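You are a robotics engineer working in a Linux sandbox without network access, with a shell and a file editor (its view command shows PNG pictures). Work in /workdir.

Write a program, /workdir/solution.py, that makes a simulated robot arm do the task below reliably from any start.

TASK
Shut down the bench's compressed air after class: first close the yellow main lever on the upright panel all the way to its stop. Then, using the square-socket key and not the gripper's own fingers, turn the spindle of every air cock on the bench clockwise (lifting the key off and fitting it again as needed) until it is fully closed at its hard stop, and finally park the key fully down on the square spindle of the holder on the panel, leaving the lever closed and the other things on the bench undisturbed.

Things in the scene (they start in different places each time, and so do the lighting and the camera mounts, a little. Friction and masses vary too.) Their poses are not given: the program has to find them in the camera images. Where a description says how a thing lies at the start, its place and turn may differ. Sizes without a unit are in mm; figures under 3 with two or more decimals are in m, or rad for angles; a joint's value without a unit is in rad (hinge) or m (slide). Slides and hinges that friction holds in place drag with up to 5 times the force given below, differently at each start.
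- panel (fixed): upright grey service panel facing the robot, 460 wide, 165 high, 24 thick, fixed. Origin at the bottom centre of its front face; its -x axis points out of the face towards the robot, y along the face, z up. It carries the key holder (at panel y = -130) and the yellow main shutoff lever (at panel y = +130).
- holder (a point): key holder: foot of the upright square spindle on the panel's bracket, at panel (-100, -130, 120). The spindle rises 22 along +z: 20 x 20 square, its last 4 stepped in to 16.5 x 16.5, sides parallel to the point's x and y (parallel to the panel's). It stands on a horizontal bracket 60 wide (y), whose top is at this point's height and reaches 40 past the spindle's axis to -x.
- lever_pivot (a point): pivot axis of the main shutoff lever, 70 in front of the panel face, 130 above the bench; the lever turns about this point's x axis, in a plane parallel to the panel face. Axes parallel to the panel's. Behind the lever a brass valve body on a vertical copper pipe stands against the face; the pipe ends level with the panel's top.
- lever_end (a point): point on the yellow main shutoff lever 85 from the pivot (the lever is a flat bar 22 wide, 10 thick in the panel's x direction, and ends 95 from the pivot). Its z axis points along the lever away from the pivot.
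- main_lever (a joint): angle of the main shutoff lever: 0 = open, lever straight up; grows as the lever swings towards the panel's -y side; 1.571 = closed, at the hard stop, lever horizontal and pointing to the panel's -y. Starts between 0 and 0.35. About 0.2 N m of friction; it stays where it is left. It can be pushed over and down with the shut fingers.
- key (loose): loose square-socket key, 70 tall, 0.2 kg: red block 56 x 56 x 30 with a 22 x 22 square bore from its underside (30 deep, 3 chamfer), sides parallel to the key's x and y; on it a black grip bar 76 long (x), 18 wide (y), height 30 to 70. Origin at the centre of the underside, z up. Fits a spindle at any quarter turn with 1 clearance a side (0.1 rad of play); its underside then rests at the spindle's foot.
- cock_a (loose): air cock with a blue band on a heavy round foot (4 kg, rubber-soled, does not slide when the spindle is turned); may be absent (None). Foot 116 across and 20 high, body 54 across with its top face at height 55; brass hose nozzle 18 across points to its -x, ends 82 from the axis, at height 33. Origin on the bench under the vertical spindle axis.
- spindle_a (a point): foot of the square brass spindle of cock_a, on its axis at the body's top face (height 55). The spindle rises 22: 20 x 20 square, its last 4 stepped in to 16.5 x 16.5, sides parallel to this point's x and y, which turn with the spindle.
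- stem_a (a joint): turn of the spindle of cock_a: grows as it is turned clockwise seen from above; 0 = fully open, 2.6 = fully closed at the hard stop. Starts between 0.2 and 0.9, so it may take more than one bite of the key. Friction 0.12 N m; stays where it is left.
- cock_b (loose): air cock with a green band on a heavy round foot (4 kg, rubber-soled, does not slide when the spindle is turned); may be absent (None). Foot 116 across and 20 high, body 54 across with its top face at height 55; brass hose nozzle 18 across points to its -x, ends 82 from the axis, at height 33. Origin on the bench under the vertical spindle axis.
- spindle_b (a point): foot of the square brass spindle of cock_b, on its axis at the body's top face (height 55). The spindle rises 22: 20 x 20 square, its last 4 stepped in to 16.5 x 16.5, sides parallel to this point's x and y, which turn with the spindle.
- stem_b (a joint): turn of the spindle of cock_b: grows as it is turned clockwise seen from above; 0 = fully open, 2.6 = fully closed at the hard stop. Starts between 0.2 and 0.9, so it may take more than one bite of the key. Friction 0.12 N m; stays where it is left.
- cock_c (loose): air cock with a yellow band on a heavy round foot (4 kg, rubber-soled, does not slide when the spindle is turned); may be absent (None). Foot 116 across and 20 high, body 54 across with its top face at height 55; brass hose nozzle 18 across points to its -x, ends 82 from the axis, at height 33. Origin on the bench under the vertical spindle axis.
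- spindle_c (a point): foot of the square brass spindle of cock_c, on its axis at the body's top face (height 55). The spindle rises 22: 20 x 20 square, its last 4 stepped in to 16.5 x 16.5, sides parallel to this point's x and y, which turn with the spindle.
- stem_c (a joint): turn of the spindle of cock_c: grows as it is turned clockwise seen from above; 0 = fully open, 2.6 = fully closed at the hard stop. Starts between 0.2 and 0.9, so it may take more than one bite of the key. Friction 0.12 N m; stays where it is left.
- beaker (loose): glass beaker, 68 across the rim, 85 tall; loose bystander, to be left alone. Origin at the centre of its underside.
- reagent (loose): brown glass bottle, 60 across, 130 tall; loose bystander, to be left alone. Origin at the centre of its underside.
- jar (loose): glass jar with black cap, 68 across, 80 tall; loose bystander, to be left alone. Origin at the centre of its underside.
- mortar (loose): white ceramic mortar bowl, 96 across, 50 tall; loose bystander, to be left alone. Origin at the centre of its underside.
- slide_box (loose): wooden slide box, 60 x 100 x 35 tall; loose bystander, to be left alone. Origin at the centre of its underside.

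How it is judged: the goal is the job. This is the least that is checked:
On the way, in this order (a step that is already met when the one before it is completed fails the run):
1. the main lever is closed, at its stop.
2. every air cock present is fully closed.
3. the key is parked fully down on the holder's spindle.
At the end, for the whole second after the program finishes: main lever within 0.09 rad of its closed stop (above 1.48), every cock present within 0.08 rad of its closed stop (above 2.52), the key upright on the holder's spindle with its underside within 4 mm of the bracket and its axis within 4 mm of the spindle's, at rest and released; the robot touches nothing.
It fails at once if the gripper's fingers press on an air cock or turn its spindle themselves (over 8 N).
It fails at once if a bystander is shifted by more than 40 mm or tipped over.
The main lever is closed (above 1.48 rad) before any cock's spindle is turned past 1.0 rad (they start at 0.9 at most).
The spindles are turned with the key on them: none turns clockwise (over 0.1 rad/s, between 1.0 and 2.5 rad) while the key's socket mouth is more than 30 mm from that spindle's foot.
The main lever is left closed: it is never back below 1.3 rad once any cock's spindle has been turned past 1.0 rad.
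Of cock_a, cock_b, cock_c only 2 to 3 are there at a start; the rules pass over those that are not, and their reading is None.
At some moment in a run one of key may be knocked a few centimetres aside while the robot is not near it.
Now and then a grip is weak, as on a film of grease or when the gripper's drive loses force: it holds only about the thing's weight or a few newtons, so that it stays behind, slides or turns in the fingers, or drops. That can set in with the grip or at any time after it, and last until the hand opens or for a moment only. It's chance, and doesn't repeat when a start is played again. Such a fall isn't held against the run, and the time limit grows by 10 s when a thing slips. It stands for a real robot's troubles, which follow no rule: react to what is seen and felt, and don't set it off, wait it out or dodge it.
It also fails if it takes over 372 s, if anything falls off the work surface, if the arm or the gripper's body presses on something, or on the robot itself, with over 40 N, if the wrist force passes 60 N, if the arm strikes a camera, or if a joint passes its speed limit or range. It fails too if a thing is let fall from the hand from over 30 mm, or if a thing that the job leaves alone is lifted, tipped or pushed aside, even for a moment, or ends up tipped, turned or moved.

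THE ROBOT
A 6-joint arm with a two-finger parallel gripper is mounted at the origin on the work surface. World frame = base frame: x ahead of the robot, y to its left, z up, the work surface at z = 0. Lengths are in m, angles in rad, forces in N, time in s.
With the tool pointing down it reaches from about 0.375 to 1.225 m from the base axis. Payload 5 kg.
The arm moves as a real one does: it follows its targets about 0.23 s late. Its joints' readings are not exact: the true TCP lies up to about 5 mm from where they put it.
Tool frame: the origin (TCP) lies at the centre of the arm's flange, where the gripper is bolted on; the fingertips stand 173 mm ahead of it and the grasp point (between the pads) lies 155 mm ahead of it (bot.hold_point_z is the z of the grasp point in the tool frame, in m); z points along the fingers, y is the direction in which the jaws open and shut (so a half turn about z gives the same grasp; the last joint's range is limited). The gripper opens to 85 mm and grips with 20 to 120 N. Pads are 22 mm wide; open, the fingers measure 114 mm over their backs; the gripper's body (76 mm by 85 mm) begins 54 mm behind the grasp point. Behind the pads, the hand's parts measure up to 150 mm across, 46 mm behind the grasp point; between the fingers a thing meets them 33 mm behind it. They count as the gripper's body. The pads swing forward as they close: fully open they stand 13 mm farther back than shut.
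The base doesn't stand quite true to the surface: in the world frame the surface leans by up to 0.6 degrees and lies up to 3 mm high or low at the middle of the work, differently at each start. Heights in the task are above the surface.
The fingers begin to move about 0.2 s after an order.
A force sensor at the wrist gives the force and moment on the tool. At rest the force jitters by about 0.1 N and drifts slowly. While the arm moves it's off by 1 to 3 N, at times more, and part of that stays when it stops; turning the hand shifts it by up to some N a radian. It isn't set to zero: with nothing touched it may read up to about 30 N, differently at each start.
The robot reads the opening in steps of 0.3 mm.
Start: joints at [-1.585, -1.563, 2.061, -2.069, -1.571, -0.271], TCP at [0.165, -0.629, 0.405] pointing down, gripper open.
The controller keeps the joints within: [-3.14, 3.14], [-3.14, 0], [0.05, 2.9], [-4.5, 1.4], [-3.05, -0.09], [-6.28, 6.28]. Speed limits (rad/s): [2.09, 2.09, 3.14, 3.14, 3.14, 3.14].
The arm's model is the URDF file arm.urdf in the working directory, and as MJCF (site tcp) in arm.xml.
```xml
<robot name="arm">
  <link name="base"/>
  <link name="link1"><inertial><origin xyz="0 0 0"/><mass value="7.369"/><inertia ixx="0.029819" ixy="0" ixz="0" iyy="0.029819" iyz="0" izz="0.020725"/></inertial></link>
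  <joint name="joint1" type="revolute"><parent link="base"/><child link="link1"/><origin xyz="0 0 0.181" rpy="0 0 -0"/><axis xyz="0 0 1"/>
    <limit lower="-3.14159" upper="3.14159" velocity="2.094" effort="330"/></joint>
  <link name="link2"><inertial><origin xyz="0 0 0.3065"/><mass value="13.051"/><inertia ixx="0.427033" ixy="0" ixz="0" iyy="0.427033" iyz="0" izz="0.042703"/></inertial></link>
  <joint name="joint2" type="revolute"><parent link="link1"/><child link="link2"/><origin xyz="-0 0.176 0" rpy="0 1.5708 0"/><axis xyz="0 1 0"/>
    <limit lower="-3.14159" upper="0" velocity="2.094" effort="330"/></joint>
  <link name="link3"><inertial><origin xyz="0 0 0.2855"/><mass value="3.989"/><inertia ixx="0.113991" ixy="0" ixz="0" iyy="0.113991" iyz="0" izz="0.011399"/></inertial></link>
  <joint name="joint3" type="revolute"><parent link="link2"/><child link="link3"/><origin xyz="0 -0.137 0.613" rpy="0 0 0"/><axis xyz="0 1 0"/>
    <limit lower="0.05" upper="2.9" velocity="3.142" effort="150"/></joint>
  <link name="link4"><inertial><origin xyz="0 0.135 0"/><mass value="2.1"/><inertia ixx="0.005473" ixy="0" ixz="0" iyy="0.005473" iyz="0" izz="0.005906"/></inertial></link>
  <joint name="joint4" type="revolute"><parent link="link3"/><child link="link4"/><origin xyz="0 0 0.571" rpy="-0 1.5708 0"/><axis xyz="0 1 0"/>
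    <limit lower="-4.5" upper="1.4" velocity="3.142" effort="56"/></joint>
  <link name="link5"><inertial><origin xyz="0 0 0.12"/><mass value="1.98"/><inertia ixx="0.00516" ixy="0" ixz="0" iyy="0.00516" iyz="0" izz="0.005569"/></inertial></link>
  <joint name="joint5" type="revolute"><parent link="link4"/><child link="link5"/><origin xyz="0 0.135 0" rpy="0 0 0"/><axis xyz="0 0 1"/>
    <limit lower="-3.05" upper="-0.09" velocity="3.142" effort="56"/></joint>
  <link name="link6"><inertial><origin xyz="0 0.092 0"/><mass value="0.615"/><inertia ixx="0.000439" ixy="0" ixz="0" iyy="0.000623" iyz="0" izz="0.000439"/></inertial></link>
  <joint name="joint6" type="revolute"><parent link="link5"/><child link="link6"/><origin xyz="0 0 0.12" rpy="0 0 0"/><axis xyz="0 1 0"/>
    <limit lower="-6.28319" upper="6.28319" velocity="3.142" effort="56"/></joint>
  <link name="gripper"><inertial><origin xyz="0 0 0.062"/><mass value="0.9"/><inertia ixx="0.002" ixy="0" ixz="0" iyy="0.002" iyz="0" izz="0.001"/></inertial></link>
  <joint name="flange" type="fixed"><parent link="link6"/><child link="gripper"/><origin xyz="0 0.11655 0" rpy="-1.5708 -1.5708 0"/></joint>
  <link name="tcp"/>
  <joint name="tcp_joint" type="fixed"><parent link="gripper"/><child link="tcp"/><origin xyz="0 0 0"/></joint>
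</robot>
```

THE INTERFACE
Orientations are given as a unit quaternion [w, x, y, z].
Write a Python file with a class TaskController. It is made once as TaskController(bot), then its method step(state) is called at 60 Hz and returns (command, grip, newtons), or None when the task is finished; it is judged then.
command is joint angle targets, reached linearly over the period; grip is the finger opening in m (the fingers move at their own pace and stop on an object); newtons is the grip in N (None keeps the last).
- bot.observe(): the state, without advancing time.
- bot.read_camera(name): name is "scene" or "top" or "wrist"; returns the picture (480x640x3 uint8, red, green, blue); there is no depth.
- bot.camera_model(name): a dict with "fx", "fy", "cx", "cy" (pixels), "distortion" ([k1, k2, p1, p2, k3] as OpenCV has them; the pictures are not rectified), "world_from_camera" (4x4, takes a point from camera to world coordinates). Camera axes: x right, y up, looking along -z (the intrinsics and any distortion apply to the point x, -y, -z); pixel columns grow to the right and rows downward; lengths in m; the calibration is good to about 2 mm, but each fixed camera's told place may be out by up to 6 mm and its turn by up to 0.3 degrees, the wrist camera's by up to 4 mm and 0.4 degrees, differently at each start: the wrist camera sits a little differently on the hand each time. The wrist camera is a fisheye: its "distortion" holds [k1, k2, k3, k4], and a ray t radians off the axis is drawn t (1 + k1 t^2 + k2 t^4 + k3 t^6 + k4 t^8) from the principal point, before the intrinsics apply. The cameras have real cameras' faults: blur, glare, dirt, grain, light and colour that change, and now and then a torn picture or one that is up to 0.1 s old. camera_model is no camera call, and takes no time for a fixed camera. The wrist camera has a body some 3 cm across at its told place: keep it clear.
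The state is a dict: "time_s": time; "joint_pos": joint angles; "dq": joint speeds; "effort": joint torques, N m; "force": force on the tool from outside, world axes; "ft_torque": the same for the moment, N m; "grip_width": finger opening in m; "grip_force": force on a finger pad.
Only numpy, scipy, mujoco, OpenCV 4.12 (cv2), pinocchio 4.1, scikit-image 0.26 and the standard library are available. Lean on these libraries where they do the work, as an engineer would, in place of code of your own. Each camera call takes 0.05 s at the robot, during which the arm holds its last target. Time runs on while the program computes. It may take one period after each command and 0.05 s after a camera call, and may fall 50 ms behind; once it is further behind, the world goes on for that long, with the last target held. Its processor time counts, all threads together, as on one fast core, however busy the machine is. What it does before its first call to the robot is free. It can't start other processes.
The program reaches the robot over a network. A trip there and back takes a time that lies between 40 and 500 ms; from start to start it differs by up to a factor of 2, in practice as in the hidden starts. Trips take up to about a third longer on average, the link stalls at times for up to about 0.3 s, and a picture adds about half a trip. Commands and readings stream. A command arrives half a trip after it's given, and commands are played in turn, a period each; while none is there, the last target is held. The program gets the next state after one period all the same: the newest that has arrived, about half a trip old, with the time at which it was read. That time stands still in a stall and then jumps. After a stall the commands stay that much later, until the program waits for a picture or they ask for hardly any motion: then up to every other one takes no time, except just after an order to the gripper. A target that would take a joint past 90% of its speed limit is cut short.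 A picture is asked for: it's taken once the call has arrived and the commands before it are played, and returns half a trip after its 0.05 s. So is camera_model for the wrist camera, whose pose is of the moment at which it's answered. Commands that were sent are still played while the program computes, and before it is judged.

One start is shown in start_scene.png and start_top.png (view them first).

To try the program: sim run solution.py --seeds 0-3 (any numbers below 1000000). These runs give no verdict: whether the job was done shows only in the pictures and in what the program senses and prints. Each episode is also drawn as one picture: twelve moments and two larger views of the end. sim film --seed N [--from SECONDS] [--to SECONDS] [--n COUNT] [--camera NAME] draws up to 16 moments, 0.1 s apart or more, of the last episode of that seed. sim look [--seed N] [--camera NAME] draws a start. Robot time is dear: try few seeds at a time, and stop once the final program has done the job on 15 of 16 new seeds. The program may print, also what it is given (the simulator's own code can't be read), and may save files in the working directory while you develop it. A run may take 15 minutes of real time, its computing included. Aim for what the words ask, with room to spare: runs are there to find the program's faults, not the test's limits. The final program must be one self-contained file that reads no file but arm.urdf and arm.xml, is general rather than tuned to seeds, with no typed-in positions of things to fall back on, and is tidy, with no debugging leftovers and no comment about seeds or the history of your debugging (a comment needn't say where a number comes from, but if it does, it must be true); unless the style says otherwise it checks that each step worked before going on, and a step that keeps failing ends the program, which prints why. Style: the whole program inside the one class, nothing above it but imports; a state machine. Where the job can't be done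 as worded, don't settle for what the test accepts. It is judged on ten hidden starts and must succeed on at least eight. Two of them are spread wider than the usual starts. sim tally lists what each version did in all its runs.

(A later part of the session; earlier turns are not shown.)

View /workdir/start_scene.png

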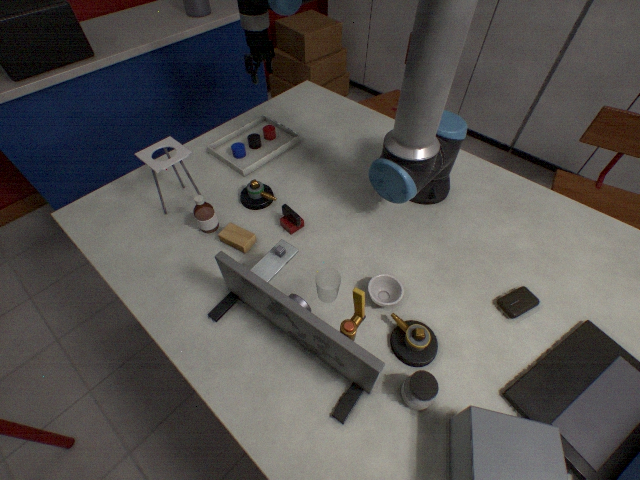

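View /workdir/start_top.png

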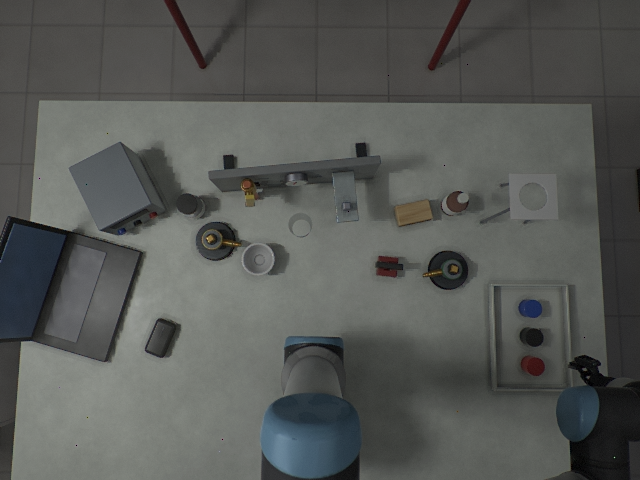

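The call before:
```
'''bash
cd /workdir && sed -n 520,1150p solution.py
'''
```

```text
            gaps.append((apart - extent).max(2).min())
        return min(gaps)

    def hand_room(self, hand, width, sweep):
        """Gap round the fingertips, fingers, links, knuckles, body and camera."""
        half, back = width / 2, 0.013 * (width / self.OPEN) ** 2
        rows = [(0.011, half + 0.01, back, 0.06), (0.011, half + 0.0145, back + 0.016, 0.06),
                (0.02, half + 0.033, back + 0.038, 0.1), (0.015, max(0.068, half + 0.033), 0.068, 0.13),
                (0.038, 0.043, 0.072, 0.173), (0.05, 0.05, 0.173, 0.35)]
        camera = np.repeat(self.told_mount[:3, 3], 2) + (-0.02, 0.02) * 3
        boxes = self.placed([(-x, x, -y, y, z0, z1) for x, y, z0, z1 in rows] + [camera], hand)
        return self.gap(boxes, [self.obstacles.panel, self.obstacles.bench, *self.obstacles.cocks], sweep)

    def room(self, key, grasp, rise):
        """Gap round the held key and the hand as they rise; a cock that the key stands on does not count."""
        sweep = np.array([0, 0, rise])
        cocks = [boxes for boxes, cock in zip(self.obstacles.cocks, self.cocks)
                 if np.hypot(*(cock.pose[:2] - key[:2, 3])) > 0.06]
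        return min(self.gap(self.placed(self.key_boxes, key), [self.obstacles.panel, *cocks], sweep),
                   self.hand_room(key @ np.linalg.inv(grasp.key), grasp.width, sweep))

    def way_up(self, key, grasp, margin):
        """The shortest sideways step after which the held key can go straight up, if there is one."""
        if self.room(key, grasp, 0.2) > margin:
            return np.zeros(2)
        directions = [np.array([np.cos(a), np.sin(a), 0]) for a in np.arange(12) * np.pi / 6]
        least = min(self.room(key, grasp, 0.0), margin) - 0.001
        for length in (0.005, 0.01, 0.016, 0.022) + (() if grasp.plain else (0.03, 0.04, 0.05, 0.06, 0.075)):
            directions = [d for d in directions if self.room(self.frame(length * d) @ key, grasp, 0.0) > least]
            rooms = [self.room(self.frame(length * d) @ key, grasp, 0.2) for d in directions]
            if max(rooms, default=0) > margin:
                return length * directions[np.argmax(rooms)][:2]
        return None

    def grasps(self):
        """Ways to take the key as (cost, hand in the key's frame, width): the plain one, then awkward ones."""
        yield 0.0, self.frame((0, 0, self.GRASP_HEIGHT)), 0.018
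        for lean in np.radians(np.arange(0, 91, 15)):
            along = self.frame(rotvec=(0, -lean, 0)) @ self.frame((0, 0, -0.009))
            for shift in (-0.027, -0.014, 0.0, 0.014, 0.027):
                hand = self.frame((shift, 0, 0.058 - lean / 250)) @ along
                if self.apply(np.linalg.inv(hand), self.key_corners[8:])[:, 2].max() < 0.046:     # short of the palm
                    yield 1 + lean + 5 * abs(shift), hand, 0.018
            yield 1.3 + lean, self.frame((0, 0, 0.046), (0, 0, self.QUARTER)) @ along, 0.076

    def plan_grasp(self, key):
        """The least awkward grasp for which there is room to go in, lift the key and come out.

        A key that stands on the bench may be taken with a twist: the closing fingers then turn it into line.
        """
        pose = key.pose.copy()
        pose[4:6] *= np.hypot(*pose[4:6]) > 0.08
        on_bench = pose[2] - self.on_bench(*pose[:2])[2] < 0.045
        twists = (0, 0.25, -0.25, 0.5, -0.5) if on_bench and not pose[4:6].any() else (0,)
        options = []
        for (cost, hand_in_key, width), side in itertools.product(self.grasps(), (0, np.pi)):
            for twist in twists if width < self.AJAR else (0,):
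                hand = self.pose_matrix(pose) @ self.frame(rotvec=(0, 0, side)) @ hand_in_key
                hand[:3, :3] = self.frame(rotvec=(0, 0, twist))[:3, :3] @ hand[:3, :3]
                grasp = Record(hand=hand, key=np.linalg.inv(hand_in_key), width=width, plain=cost == twist == 0,
                               opening=self.AJAR + 0.035 * abs(twist) if width < self.AJAR else self.OPEN,
                               lift=0.012 if on_bench else self.HOVER, weak=False)
                slant, outward = np.arccos(np.clip(hand[2, 2], -1, 1)), hand[:2, 0] @ pose[:2]
                if slant < (0.5 if grasp.plain else 0.95):
                    options.append((cost + 6 * abs(twist) + 2 * slant * (not grasp.plain) + 0.02 * outward, grasp))
        options.sort(key=lambda option: option[0])
        for margin in (0.004, 0.0015):
            for _, grasp in options:
                run, lift = self.STANDOFF * grasp.hand[:3, 2], np.array([0, 0, grasp.lift])
                if (self.hand_room(grasp.hand, grasp.opening, run) > margin
                        and self.hand_room(self.frame(run) @ grasp.hand, grasp.opening, np.array([0, 0, 0.2])) > margin
                        and self.hand_room(grasp.hand, grasp.width, lift) > margin
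                        and self.way_up(self.frame(lift) @ grasp.hand @ grasp.key, grasp, margin) is not None):
                    return grasp
        return None

    def free_spot(self, leaning):
        """The emptiest place in easy reach, and a hand yaw whose lean goes over empty bench too."""
        x, y = self.stencil(0.09)
        edges = np.hypot(*self.edge_directions(self.plan_view(self.top_view, 0.03)))
        clutter = self.mean_over(edges ** 3, np.hypot(x, y) < 0.09)

        def cost(option):
            x, y, yaw = option
            places = [(x, y)] + [(x - d * np.cos(yaw), y - d * np.sin(yaw)) for d in (0.08, 0.16) if leaning]
            crowded = self.gap(self.placed([(-0.1, 0.1, -0.1, 0.1, 0, 0.2)], self.frame((x, y, 0))),
                               [self.obstacles.panel], np.zeros(3)) < 0
            return crowded + sum(clutter.flat[np.argmin(np.hypot(self.map_x - x, self.map_y - y))] for x, y in places)

        return min(((r * np.cos(a), r * np.sin(a), a + side) for r in (0.39, 0.43, 0.47)
                    for a in np.arange(-0.8, 0.81, 0.1) for side in (self.QUARTER, -self.QUARTER)), key=cost)

    def plan_bite(self, cock):
        """First of the fewest bites that close the cock, with the widest margin to the panel that can be had."""
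        count = 192
        step, seat = 2 * np.pi / count, self.seat_of(cock)
        yaws = cock.pose[3] - cock.pose[6] - step * np.arange(count)
        riding = [self.frame(seat + (0, 0, self.RIDE), (0, 0, yaw)) for yaw in yaws]
        turning = np.array([self.room(key, self.grasp, 0.0) for key in riding])
        goal, lead = max(round((self.STEM_STOP - cock.pose[6]) / step), 0), round(self.PLAY / step)

        def reachable(i):
            return self.nearest_turn(yaws[i], lowest=self.YAW_RANGE[0] + self.STEM_STOP + 0.2)

        @functools.cache
        def way_in(i, margin):
            rise = self.HOVER - self.RIDE
            if self.room(riding[i], self.grasp, rise) < margin:
                return None
            return self.way_up(self.frame((0, 0, rise)) @ riding[i], self.grasp, max(margin, 0.005))

        for margin in (0.012, 0.006, 0.004, 0.0025, 0.001, 0.0):
            first_bites, frontier = {0: None}, [0]
            for done in frontier:
                for first in sorted(np.arange(done, done + count, count // 4) % count,
                                    key=lambda i: abs(reachable(i) - self.pose[3])):
                    free = np.argmax(np.r_[np.roll(turning, -first) < margin, True]) - 1 - lead
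                    for steps in range(min(free, goal - done), -1, -1):
                        last = done + steps == goal
                        if steps + 2 > free if last else done + steps in first_bites or goal - done - steps < 5:
                            continue
                        if way_in(first, margin) is None or way_in((first + steps) % count, margin) is None:
                            continue
                        bite = first_bites[done] or Record(yaw=reachable(first), turn=steps * step, last=last,
                                                           way_in=way_in(first, margin))
                        if last:
                            self.report(f'{bite} {margin}')
                            return bite
                        first_bites[done + steps] = bite
                        frontier.append(done + steps)
        return None

    # ------------------------------------------------------------------ motion

    @property
    def now(self):
        return self.reading['time_s']

    @property
    def load(self):
        return self.wrench - self.zero

    def hand_matrix(self, joints):
        self.data.qpos[:] = joints
        self.data.qpos[1:5] += self.calibration[6:]
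        mujoco.mj_kinematics(self.model, self.data)
        T = np.eye(4)
        T[:3, :3], T[:3, 3] = self.data.site_xmat[0].reshape(3, 3), self.data.site_xpos[0]
        return T @ self.flange_to_hand

    def measured_pose(self):
        return self.pose_of(self.hand_matrix(self.reading['joint_pos']) @ self.hand_to_work, self.pose[3])

    def set_work_frame(self, hand_to_work):
        self.pose = self.pose_of(self.hand_matrix(self.joints) @ hand_to_work, self.pose[3])
        self.hand_to_work = hand_to_work

    def command(self, pose):
        """Put the work frame's target at a pose close to the last one."""
        self.pose = pose
        goal = self.pose_matrix(pose) @ np.linalg.inv(self.hand_to_work)
        jacobian = np.zeros((6, 6))
        for _ in range(2):
            hand = self.hand_matrix(self.joints)
            mujoco.mj_comPos(self.model, self.data)
            mujoco.mj_jac(self.model, self.data, jacobian[:3], jacobian[3:], hand[:3, 3].copy(), self.model.nbody - 1)
            turn = goal[:3, :3] @ hand[:3, :3].T
            turn = (turn - turn.T)[(2, 0, 1), (1, 2, 0)] / 2
            self.joints = self.joints + np.linalg.solve(jacobian, np.r_[goal[:3, 3] - hand[:3, 3], turn])

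    def nearest_turn(self, yaw, period=2 * np.pi, lowest=YAW_RANGE[0]):
        """The yaw, give or take whole periods, that is in range and closest to the present one."""
        options = yaw + period * np.arange(-12, 13)
        options = options[(options >= lowest) & (options <= self.YAW_RANGE[1])]
        return options[np.argmin(np.abs(options - self.pose[3]))]

    def move(self, x=None, y=None, z=None, yaw=None, tilt=(None, None), speed=0.3, turn_speed=2.0, limit=np.inf):
        """Smooth straight move; it stops short and returns False if the load passes the limit."""
        start = self.pose
        change = np.array([0 if goal is None else goal - at for goal, at in zip((x, y, z, yaw, *tilt), start)])
        length, angle = np.linalg.norm(change[:3]), np.linalg.norm(change[3:])
        duration = max(1.5 * length / speed, 1.5 * angle / turn_speed, np.sqrt(6 * length / 1.0), np.sqrt(angle))
        count = int(duration / self.DT) + 1
        for i in range(1, count + 1):
            if np.linalg.norm(self.load[:3]) > limit:
                self.command(self.measured_pose())
                return False
            self.command(start + change * (i / count) ** 2 * (3 - 2 * i / count))
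            yield
        return True

    def travel(self, x, y, z, yaw):
        """Go across at a safe height, round the robot's base if the straight line is too near it."""
        yield from self.move(z=max(z, self.pose[2]))
        middle = (self.pose[:2] + (x, y)) / 2
        if np.linalg.norm(middle) < min(0.33, np.hypot(x, y) - 0.03):
            yield from self.move(*(middle * 0.4 / np.linalg.norm(middle)), yaw=(yaw + self.pose[3]) / 2)
        yield from self.move(x, y, yaw=yaw)
        yield from self.move(z=z)

    def settle(self):
        for _ in range(round(1.2 / self.DT)):
            yield
            if np.abs(self.reading['joint_pos'] - self.joints).max() < 4e-4:
                break

    def tare(self):
        yield from self.settle()
        samples = []
        for _ in range(12):
            yield
            samples.append(self.wrench)
        self.zero = np.mean(samples, axis=0)

    def set_fingers(self, opening):
        """Order an opening and wait until the fingers have reached it or stand on something."""
        self.opening, widths = opening, []
        while len(widths) < 0.9 / self.DT or (np.ptp(widths[-20:]) > 0.0007 and len(widths) < 3 / self.DT):
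            widths.append(self.reading['grip_width'])
            if abs(widths[-1] - opening) < 0.002:
                break
            yield

    def look(self):
        yield from self.settle()
        picture = self.bot.read_camera('wrist')
        yield
        view = self.make_view(picture, self.wrist_lens)
        view.joints, view.width = np.array(self.reading['joint_pos']), self.reading['grip_width']
        view.held = self.grasp and self.grasp.key
        if not self.grasp:
            self.wrist_views.append(view)
        return view

    def look_round(self, thing, place, count):
        """Fit a thing in views from evenly spaced sides; False as soon as it proves not to be there."""
        yield from self.travel(*place, self.OVER_PANEL, self.pose[3])
        turn = (-2 if self.pose[3] > 0 else 2) * np.pi / count
        for i in range(count):
            yield from self.move(yaw=self.pose[3] + turn * (i > 0))
            thing.views.append((yield from self.look()))
            self.fit([thing], [(24 if i == 0 else 9, 4), (0, 3)])
            if self.support(thing) < 0.35:
                return False
        return True

    def look_at(self, point, yaw, height, offset=0.0):
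        """View a point with the hand offset from it along the yaw, or from where the panel hides less of it."""
        samples = point + np.array([(x, y, z) for x in (-0.025, 0, 0.025) for y in (-0.025, 0, 0.025) for z in (-0.01, 0.02)])
        fixtures = self.fixtures(self.panel)

        def hand_at(turn, further):
            place = point[:2] + (offset + further) * np.array([np.cos(yaw + turn), np.sin(yaw + turn)])
            return np.r_[place, height, yaw + turn, 0, 0]

        def cost(option):
            eye = (self.pose_matrix(hand_at(*option)) @ np.linalg.inv(self.hand_to_work) @ self.told_mount)[:3, 3]
            hidden = np.any([self.hidden_by(solid, T, samples, eye) for solid, T in fixtures], axis=0)
            return hidden.mean() + 0.08 * abs(option[0]) + option[1]

        options = [(turn, further) for turn in np.arange(-5, 7) * np.pi / 6 for further in ((0,) if offset else (0, 0.08))]
        pose = hand_at(*min(options, key=cost))
        yield from self.travel(*pose[:3], self.nearest_turn(pose[3]))
        return (yield from self.look())

    # ------------------------------------------------------------------ geometry

    @staticmethod
    def frame(position=(0, 0, 0), rotvec=(0, 0, 0)):
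        T = np.eye(4)
        T[:3, :3] = cv2.Rodrigues(np.array(rotvec, float))[0]
        T[:3, 3] = position
        return T

    @staticmethod
    def apply(T, points):
        return points @ T[:3, :3].T + T[:3, 3]

    def pose_matrix(self, pose):
        return self.frame(pose[:3], (0, 0, pose[3])) @ self.frame(rotvec=(pose[4], pose[5], 0))
< truncated lines 281-377 >
... (k[1] + r2 * k[4]))
            x, y = (x * radial + 2 * k[2] * x * y + k[3] * (r2 + 2 * x * x),
                    y * radial + 2 * k[3] * x * y + k[2] * (r2 + 2 * y * y))
        return np.stack([lens['fx'] * x + lens['cx'], lens['fy'] * y + lens['cy']], -1)

    @staticmethod
    def make_view(picture, lens):
        """Balance the colours on the bench, which fills most of the picture, and take the slopes of each cue."""
        picture = picture.astype(np.float32)
        patch = picture[40:300:4, 100:540:4].reshape(-1, 3)
        bench = patch[patch.sum(1) >= np.median(patch.sum(1))]
        image = cv2.GaussianBlur(picture / np.maximum(np.median(bench, 0), 1), (0, 0), 0.7)
        r, g, b = cv2.split(image)
        grey = np.sqrt((r + g + b) / 3 + 0.02)
        cues = {'dark': -grey,
                'brass': 0.7 * (r - b) / (r + b + 0.3),
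                'red': 0.7 * (r - np.maximum(g, b)) / (r + g + 0.3),
                'colour': 0.7 * (np.maximum(np.maximum(r, g), b) - np.minimum(np.minimum(r, g), b)) / (grey + 0.3)}
        slopes = {name: cv2.merge([cv2.Sobel(cue, -1, 1, 0, scale=1 / 8), cv2.Sobel(cue, -1, 0, 1, scale=1 / 8)])
                  for name, cue in cues.items()}
        return Record(image=image, slopes=slopes, lens=lens, screens=None)

    def fixed_view(self, name):
        return self.make_view(np.median([self.bot.read_camera(name) for _ in range(3)], 0), self.bot.camera_model(name))

    def hand_pose(self, view):
        """A view without joints is taken in the hand frame."""
        return np.eye(4) if view.joints is None else self.hand_matrix(view.joints)

    def camera_pose(self, view):
        if view.lens is not self.wrist_lens:
            return view.lens['world_from_camera']
        return self.hand_pose(view) @ self.told_mount @ self.frame(self.calibration[:3], self.calibration[3:6])

    # ------------------------------------------------------------------ rough search on a map of the bench

    def plan_view(self, view, height):
        """Log colours of the picture laid out on a level plane."""
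        points = np.stack([self.map_x, self.map_y, np.full_like(self.map_x, height)], -1)
        pixels = self.project(view.lens, self.apply(np.linalg.inv(self.camera_pose(view)), points))
        image = cv2.remap(view.image, pixels.astype(np.float32), None, cv2.INTER_LINEAR, borderMode=cv2.BORDER_REPLICATE)
        return np.log(image + 0.06)

    @staticmethod
    def edge_directions(plan):
        grey = plan.mean(2)
        dx, dy = cv2.Sobel(grey, -1, 0, 1, scale=1 / 8), cv2.Sobel(grey, -1, 1, 0, scale=1 / 8)
        size = np.hypot(dx, dy) + 0.04
        return dx / size, dy / size

    @staticmethod
    def brassiness(plan):
        return np.clip((plan[..., 0] - plan[..., 2]) / 0.6, 0, 1)

    @staticmethod
    def redness(plan):
        r, g, b = cv2.split(plan)
        return np.clip((r - np.maximum(g, b) - np.abs(g - b)) / 0.3, 0, 1)

    def stencil(self, radius, yaw=0.0):
        """Coordinates of the cells round a point, along axes turned by yaw."""
        steps = np.arange(-round(radius / self.MAP_CELL), round(radius / self.MAP_CELL) + 1) * self.MAP_CELL
        x, y = np.meshgrid(steps, steps, indexing='ij')
        return np.cos(yaw) * x + np.sin(yaw) * y, np.cos(yaw) * y - np.sin(yaw) * x

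    @staticmethod
    def mean_over(image, mask, factor=1.0):
        return cv2.filter2D(image.astype(np.float32), -1, (factor * mask / mask.sum()).astype(np.float32))

    def leads(self, view, scores, yaws, count, spacing):
        """The best separate peaks of one score map per yaw, as (score, x, y, yaw)."""
        best, which, found = np.max(scores, 0), np.argmax(scores, 0), []
        if view.lens is self.wrist_lens:
            x, y, _ = self.camera_pose(view)[:3, 3]
            best[np.hypot(self.map_x - x, self.map_y - y) > 0.33] = 0
        for _ in range(count):
            i = np.unravel_index(best.argmax(), best.shape)
            found.append(np.array([best[i], self.map_x[i], self.map_y[i], yaws[which[i]]]))
            best[np.hypot(self.map_x - self.map_x[i], self.map_y - self.map_y[i]) < spacing] = -np.inf
        return found

    def spot_cocks(self, view):
        """A dark disc with brass in its middle."""
        x, y = self.stencil(0.07)
        r = np.hypot(x, y) + 1e-9
        rim = np.exp(-((r - 0.059) / 0.003) ** 2)
        dx, dy = self.edge_directions(self.plan_view(view, 0.01))
        disc = self.mean_over(dx, rim, x / r) + self.mean_over(dy, rim, y / r)
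        brass = self.brassiness(self.plan_view(view, 0.07))
        middle = self.mean_over(brass, r < 0.01) - self.mean_over(brass, (r > 0.03) & (r < 0.055))
        return self.leads(view, [np.clip(disc, 0, 1) * np.clip(2 * middle, 0, 1)], [0.0], 4, 0.1)

    def spot_key(self, view):
        """Two red strips with a dark bar between them, or, less surely, any red patch of the key's size."""
        red, top = self.redness(self.plan_view(view, 0.03)), self.plan_view(view, 0.07)
        bar = np.clip(-top.mean(2) / 0.7, 0, 1) * (1 - self.redness(top))
        r = np.hypot(*self.stencil(0.06))
        around = self.mean_over(red, r > 0.045)
        patch = 0.5 * (self.mean_over(red, r < 0.022) - around)
        yaws, scores = np.arange(18) * np.pi / 18, []
        for yaw in yaws:
            x, y = np.abs(self.stencil(0.04, yaw))
            strips = self.mean_over(red, (x < 0.028) & (y < 0.028) & (y > 0.011)) - around
            scores.append(np.maximum(strips * (0.1 + self.mean_over(bar, (x < 0.036) & (y < 0.008))), patch))
        return [lead for lead in self.leads(view, scores, yaws, 3, 0.08) if lead[0] > 0.05]

    def spot_panel(self, view):
        """The plate's back edge and ends, the bracket's edges, and the brass valve."""
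        top = self.plan_view(view, 0.165)
        (tx, ty), (bx, by) = self.edge_directions(top), self.edge_directions(self.plan_view(view, 0.12))
        yaws, scores, line = np.arange(-0.6, 0.61, 0.03), [], 0.0025
        for yaw in yaws:
            (x, y), c, s = self.stencil(0.24, yaw), np.cos(yaw), np.sin(yaw)
            back = self.mean_over(tx * c + ty * s, (abs(x - 0.024) < line) & (abs(y) < 0.23))
            ends = self.mean_over(abs(ty * c - tx * s), (abs(abs(y) - 0.23) < line) & (abs(x - 0.012) < 0.012))
            sides = self.mean_over(abs(by * c - bx * s), (abs(abs(y + 0.13) - 0.03) < line) & (abs(x + 0.07) < 0.07))
            front = self.mean_over(abs(bx * c + by * s), (abs(x + 0.14) < line) & (abs(y + 0.13) < 0.03))
            valve = self.mean_over(self.brassiness(top), np.hypot(x + 0.025, y - 0.13) < 0.014)
            scores.append((back + sides + (ends + front) / 2) * np.minimum(0.2 + 2 * valve, 1) + valve / 2)
        return self.leads(view, scores, yaws, self.TRIES['measure_panel'], 0.04)

    # ------------------------------------------------------------------ recognising things in wrist views

    def fixtures(self, panel):
        """The panel's parts as solids that can hide things."""
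        return [(part, self.part_matrix(part, panel.pose)) for part in self.panel_shape]

    def cock_at(self, x, y, panel):
        """The round parts of a cock, which need no yaw, and the record of the work on it."""
        cock = self.thing(self.cock_shape[:3], [x, y, panel.pose[2], 0, 0, 0, 0], [0.02, 0.02, 0.005, 0, 0.004, 0.004, 0])
        cock.others, cock.drag, cock.checked = self.fixtures(panel), None, True
        cock.stopped = cock.closed = cock.blocked = False
        return cock

    def fit_stem(self, cock, yaws, stems):
        """The nozzle gives the cock's yaw, and the square spindle's turn from there is the stem angle."""
        self.scan(cock, 3, yaws, self.cock_shape[3:5])
        self.scan(cock, 6, stems, self.cock_shape[5:])
        self.fit([cock], [(0, 3), (0, 2), (0, 2)])

    def recognise_key(self, view, x, y):
        """Fit the key near a place: upright on a spindle or the bench if that fits well, else askew or lying."""
        def attempt(place, tilt, loose):
            rise, rock = (0.015, 0.25) if loose else (0.0015, 0.005)
            key = self.thing(self.key_shape, [*place, 0, *tilt, 0], [0.02, 0.02, rise, 0.2, rock, rock, 0])
            key.views, key.others = [view], self.fixtures(self.panel)
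            self.scan(key, 3, np.arange(0, np.pi * (1 + any(tilt)), 0.15), self.key_shape, 24 if loose else 12)
            self.fit([key], [(24 if loose else 12, 5), (6, 4), (0, 3), (0, 2)])
            return min(self.support(key), self.support(key, self.key_shape[:1])) - 0.15 * loose, key

        seats = [seat for seat in map(self.seat_of, (*self.cocks, self.holder)) if np.hypot(seat[0] - x, seat[1] - y) < 0.05]
        spots = [self.on_bench(*lead[1:3]) for lead in self.spot_key(view) if np.hypot(lead[1] - x, lead[2] - y) < 0.15]
        spots.append(self.on_bench(x, y))
        fits = [attempt(place, (0, 0), False) for place in seats + spots]
        if max(score for score, _ in fits) < 0.72:
            fits += [attempt(place + (0, 0, 0.018), (0, 0), True) for place in seats + spots[:1]]
            fits += [attempt(spots[0] + (0, 0, 0.03), tilt, True)
                     for tilt in ((self.QUARTER, 0), (2.0, 0), (0, self.QUARTER), (0, 1.25))]
        self.report(f'keys {[(round(s, 2), k.pose) for s, k in fits]}')
        score, key = max(fits, key=lambda fit: fit[0])
        return key if score > 0.5 else None

    # ------------------------------------------------------------------ fitting outlines to edges

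    def screens(self, view):
        """The hand and what it holds, as solids that can hide things in a wrist view."""
        if view.screens is None:
            half, back = view.width / 2, 0.013 * (view.width / self.OPEN) ** 2
            boxes = [(-0.04, 0.04, -0.08, 0.08, 0.093, 0.173)]
            for sign in (1, -1):
                boxes.append((-0.012, 0.012, *sorted((sign * half, sign * (half + 0.015))), back - 0.002, 0.08))
                boxes.append((-0.021, 0.021, *sorted((sign * half, sign * (half + 0.04))), back + 0.035, 0.1))
            hand = self.hand_pose(view)
            view.screens = [(self.box(*limits), hand) for limits in boxes]
            if view.held is not None:
                view.screens += [(part, hand @ view.held) for part in self.key_shape]
        return view.screens

    def hidden_by(self, solid, T, points, eye):
        """Which points' lines of sight pass through the solid."""
        start, end = (points - T[:3, 3]) @ T[:3, :3], (eye - T[:3, 3]) @ T[:3, :3]
        gap = solid.offsets - 0.0002 - start @ solid.normals.T
        rate = (end - start) @ solid.normals.T
        t = gap / np.where(np.abs(rate) < 1e-12, 1e-12, rate)
        return np.where(rate < 0, t, 0).max(1) < np.where(rate >= 0, t, 1).min(1)

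    def outline(self, thing, view, parts=None):
        """Visible rim of each part: (part, points on it, pixels, outward normals in the picture)."""
        camera = self.camera_pose(view)
        eye, to_camera = camera[:3, 3], np.linalg.inv(camera)
        solids = [(part, self.part_matrix(part, thing.pose)) for part in parts or thing.shape]
        rims = []
        for part, T in solids:
            if part.cue is None:
                continue
            facing = part.normals @ ((eye - T[:3, 3]) @ T[:3, :3]) > part.offsets
            rim = facing[part.faces].sum(1) == 1
            if part.creases:
                rim = facing[part.faces].any(1) & (part.points[:, 2] > 0.01)
            points = part.points[rim]
            nudged = np.stack([points, points + 1e-4 * part.tangents[rim], points + 1e-3 * (part.middle - points)])
            pixels, along, inward = self.project(view.lens, self.apply(to_camera @ T, nudged))
            normals = (along - pixels)[:, ::-1] * (1, -1)
            normals /= np.linalg.norm(normals, axis=1, keepdims=True) + 1e-12
            normals *= np.sign(np.sum(normals * (pixels - inward), axis=1, keepdims=True))
            seen = np.hypot(*((pixels - (320, 240)) / (270, 230)).T) < 1
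            for solid, S in solids + thing.others + self.screens(view):
                if solid is not part:
                    seen &= ~self.hidden_by(solid, S, self.apply(T, points), eye)
            if seen.any():
                rims.append((part, points[seen], pixels[seen], normals[seen]))
        return rims

    @staticmethod
    def contrast(view, cue, pixels, normals):
        """Edge strength at pixels (points x samples x 2) across the points' normals."""
        def across(name):
            slope = cv2.remap(view.slopes[name], pixels.astype(np.float32), None, cv2.INTER_LINEAR)
            return -(slope[..., 0] * normals[:, :1] + slope[..., 1] * normals[:, 1:])
        return np.hypot(across('dark'), across('red')) if cue == 'any' else np.maximum(across(cue), 0)

    def best_shift(self, view, rims, reach):
        """The shift in the picture that lays an outline on edges best, and its score from 0 to 1."""
        steps = np.arange(-reach, reach + 0.1, 1.5)
        shifts = np.stack(np.meshgrid(steps, steps), -1).reshape(-1, 2)
        total, weight = np.zeros(len(shifts)), 1e-9
        for part, _, pixels, normals in rims:
            strength = self.contrast(view, part.cue, pixels[:, None] + shifts, normals)
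            total += np.sqrt(len(pixels)) * np.mean(strength / (strength + 0.02), axis=0)
            weight += np.sqrt(len(pixels))
        return shifts[total.argmax()], total.max() / weight

    def scan(self, thing, index, angles, parts, reach=1.5):
        """Set one angle of the pose to the value at which the given parts lie on edges best."""
        scores = []
        for angle in angles:
            thing.pose[index] = angle
            scores.append(sum(self.best_shift(view, self.outline(thing, view, parts), reach)[1] for view in thing.views))
        thing.pose[index] = thing.guess[index] = angles[np.argmax(scores)]

    def match(self, thing, view, reach, band, parts=None):
        """Pair rim points with edges within band pixels: (part, points, normals, edge places, weights)."""
        rims = [rim for rim in self.outline(thing, view) if parts is None or any(rim[0] is part for part in parts)]
        shift = self.best_shift(view, rims, reach)[0] if reach else 0
        steps = np.arange(-band, band + 0.1, 0.25)
        pairs = []
        for part, points, pixels, normals in rims:
            pixels = pixels + shift
            strength = self.contrast(view, part.cue, pixels[:, None] + steps[:, None] * normals[:, None], normals)
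            strength = cv2.GaussianBlur(strength, (7, 1), 2)
            peaks, inner = np.zeros_like(strength), strength[:, 1:-1]
            peaks[:, 1:-1] = inner * ((inner >= strength[:, :-2]) & (inner > strength[:, 2:]))
            best = np.argmax(peaks * np.exp(-(steps / band) ** 2), axis=1)
            found = peaks[np.arange(len(best)), best]
            weights = np.where(found > 0.006, found / (found + 0.015), 0)
```

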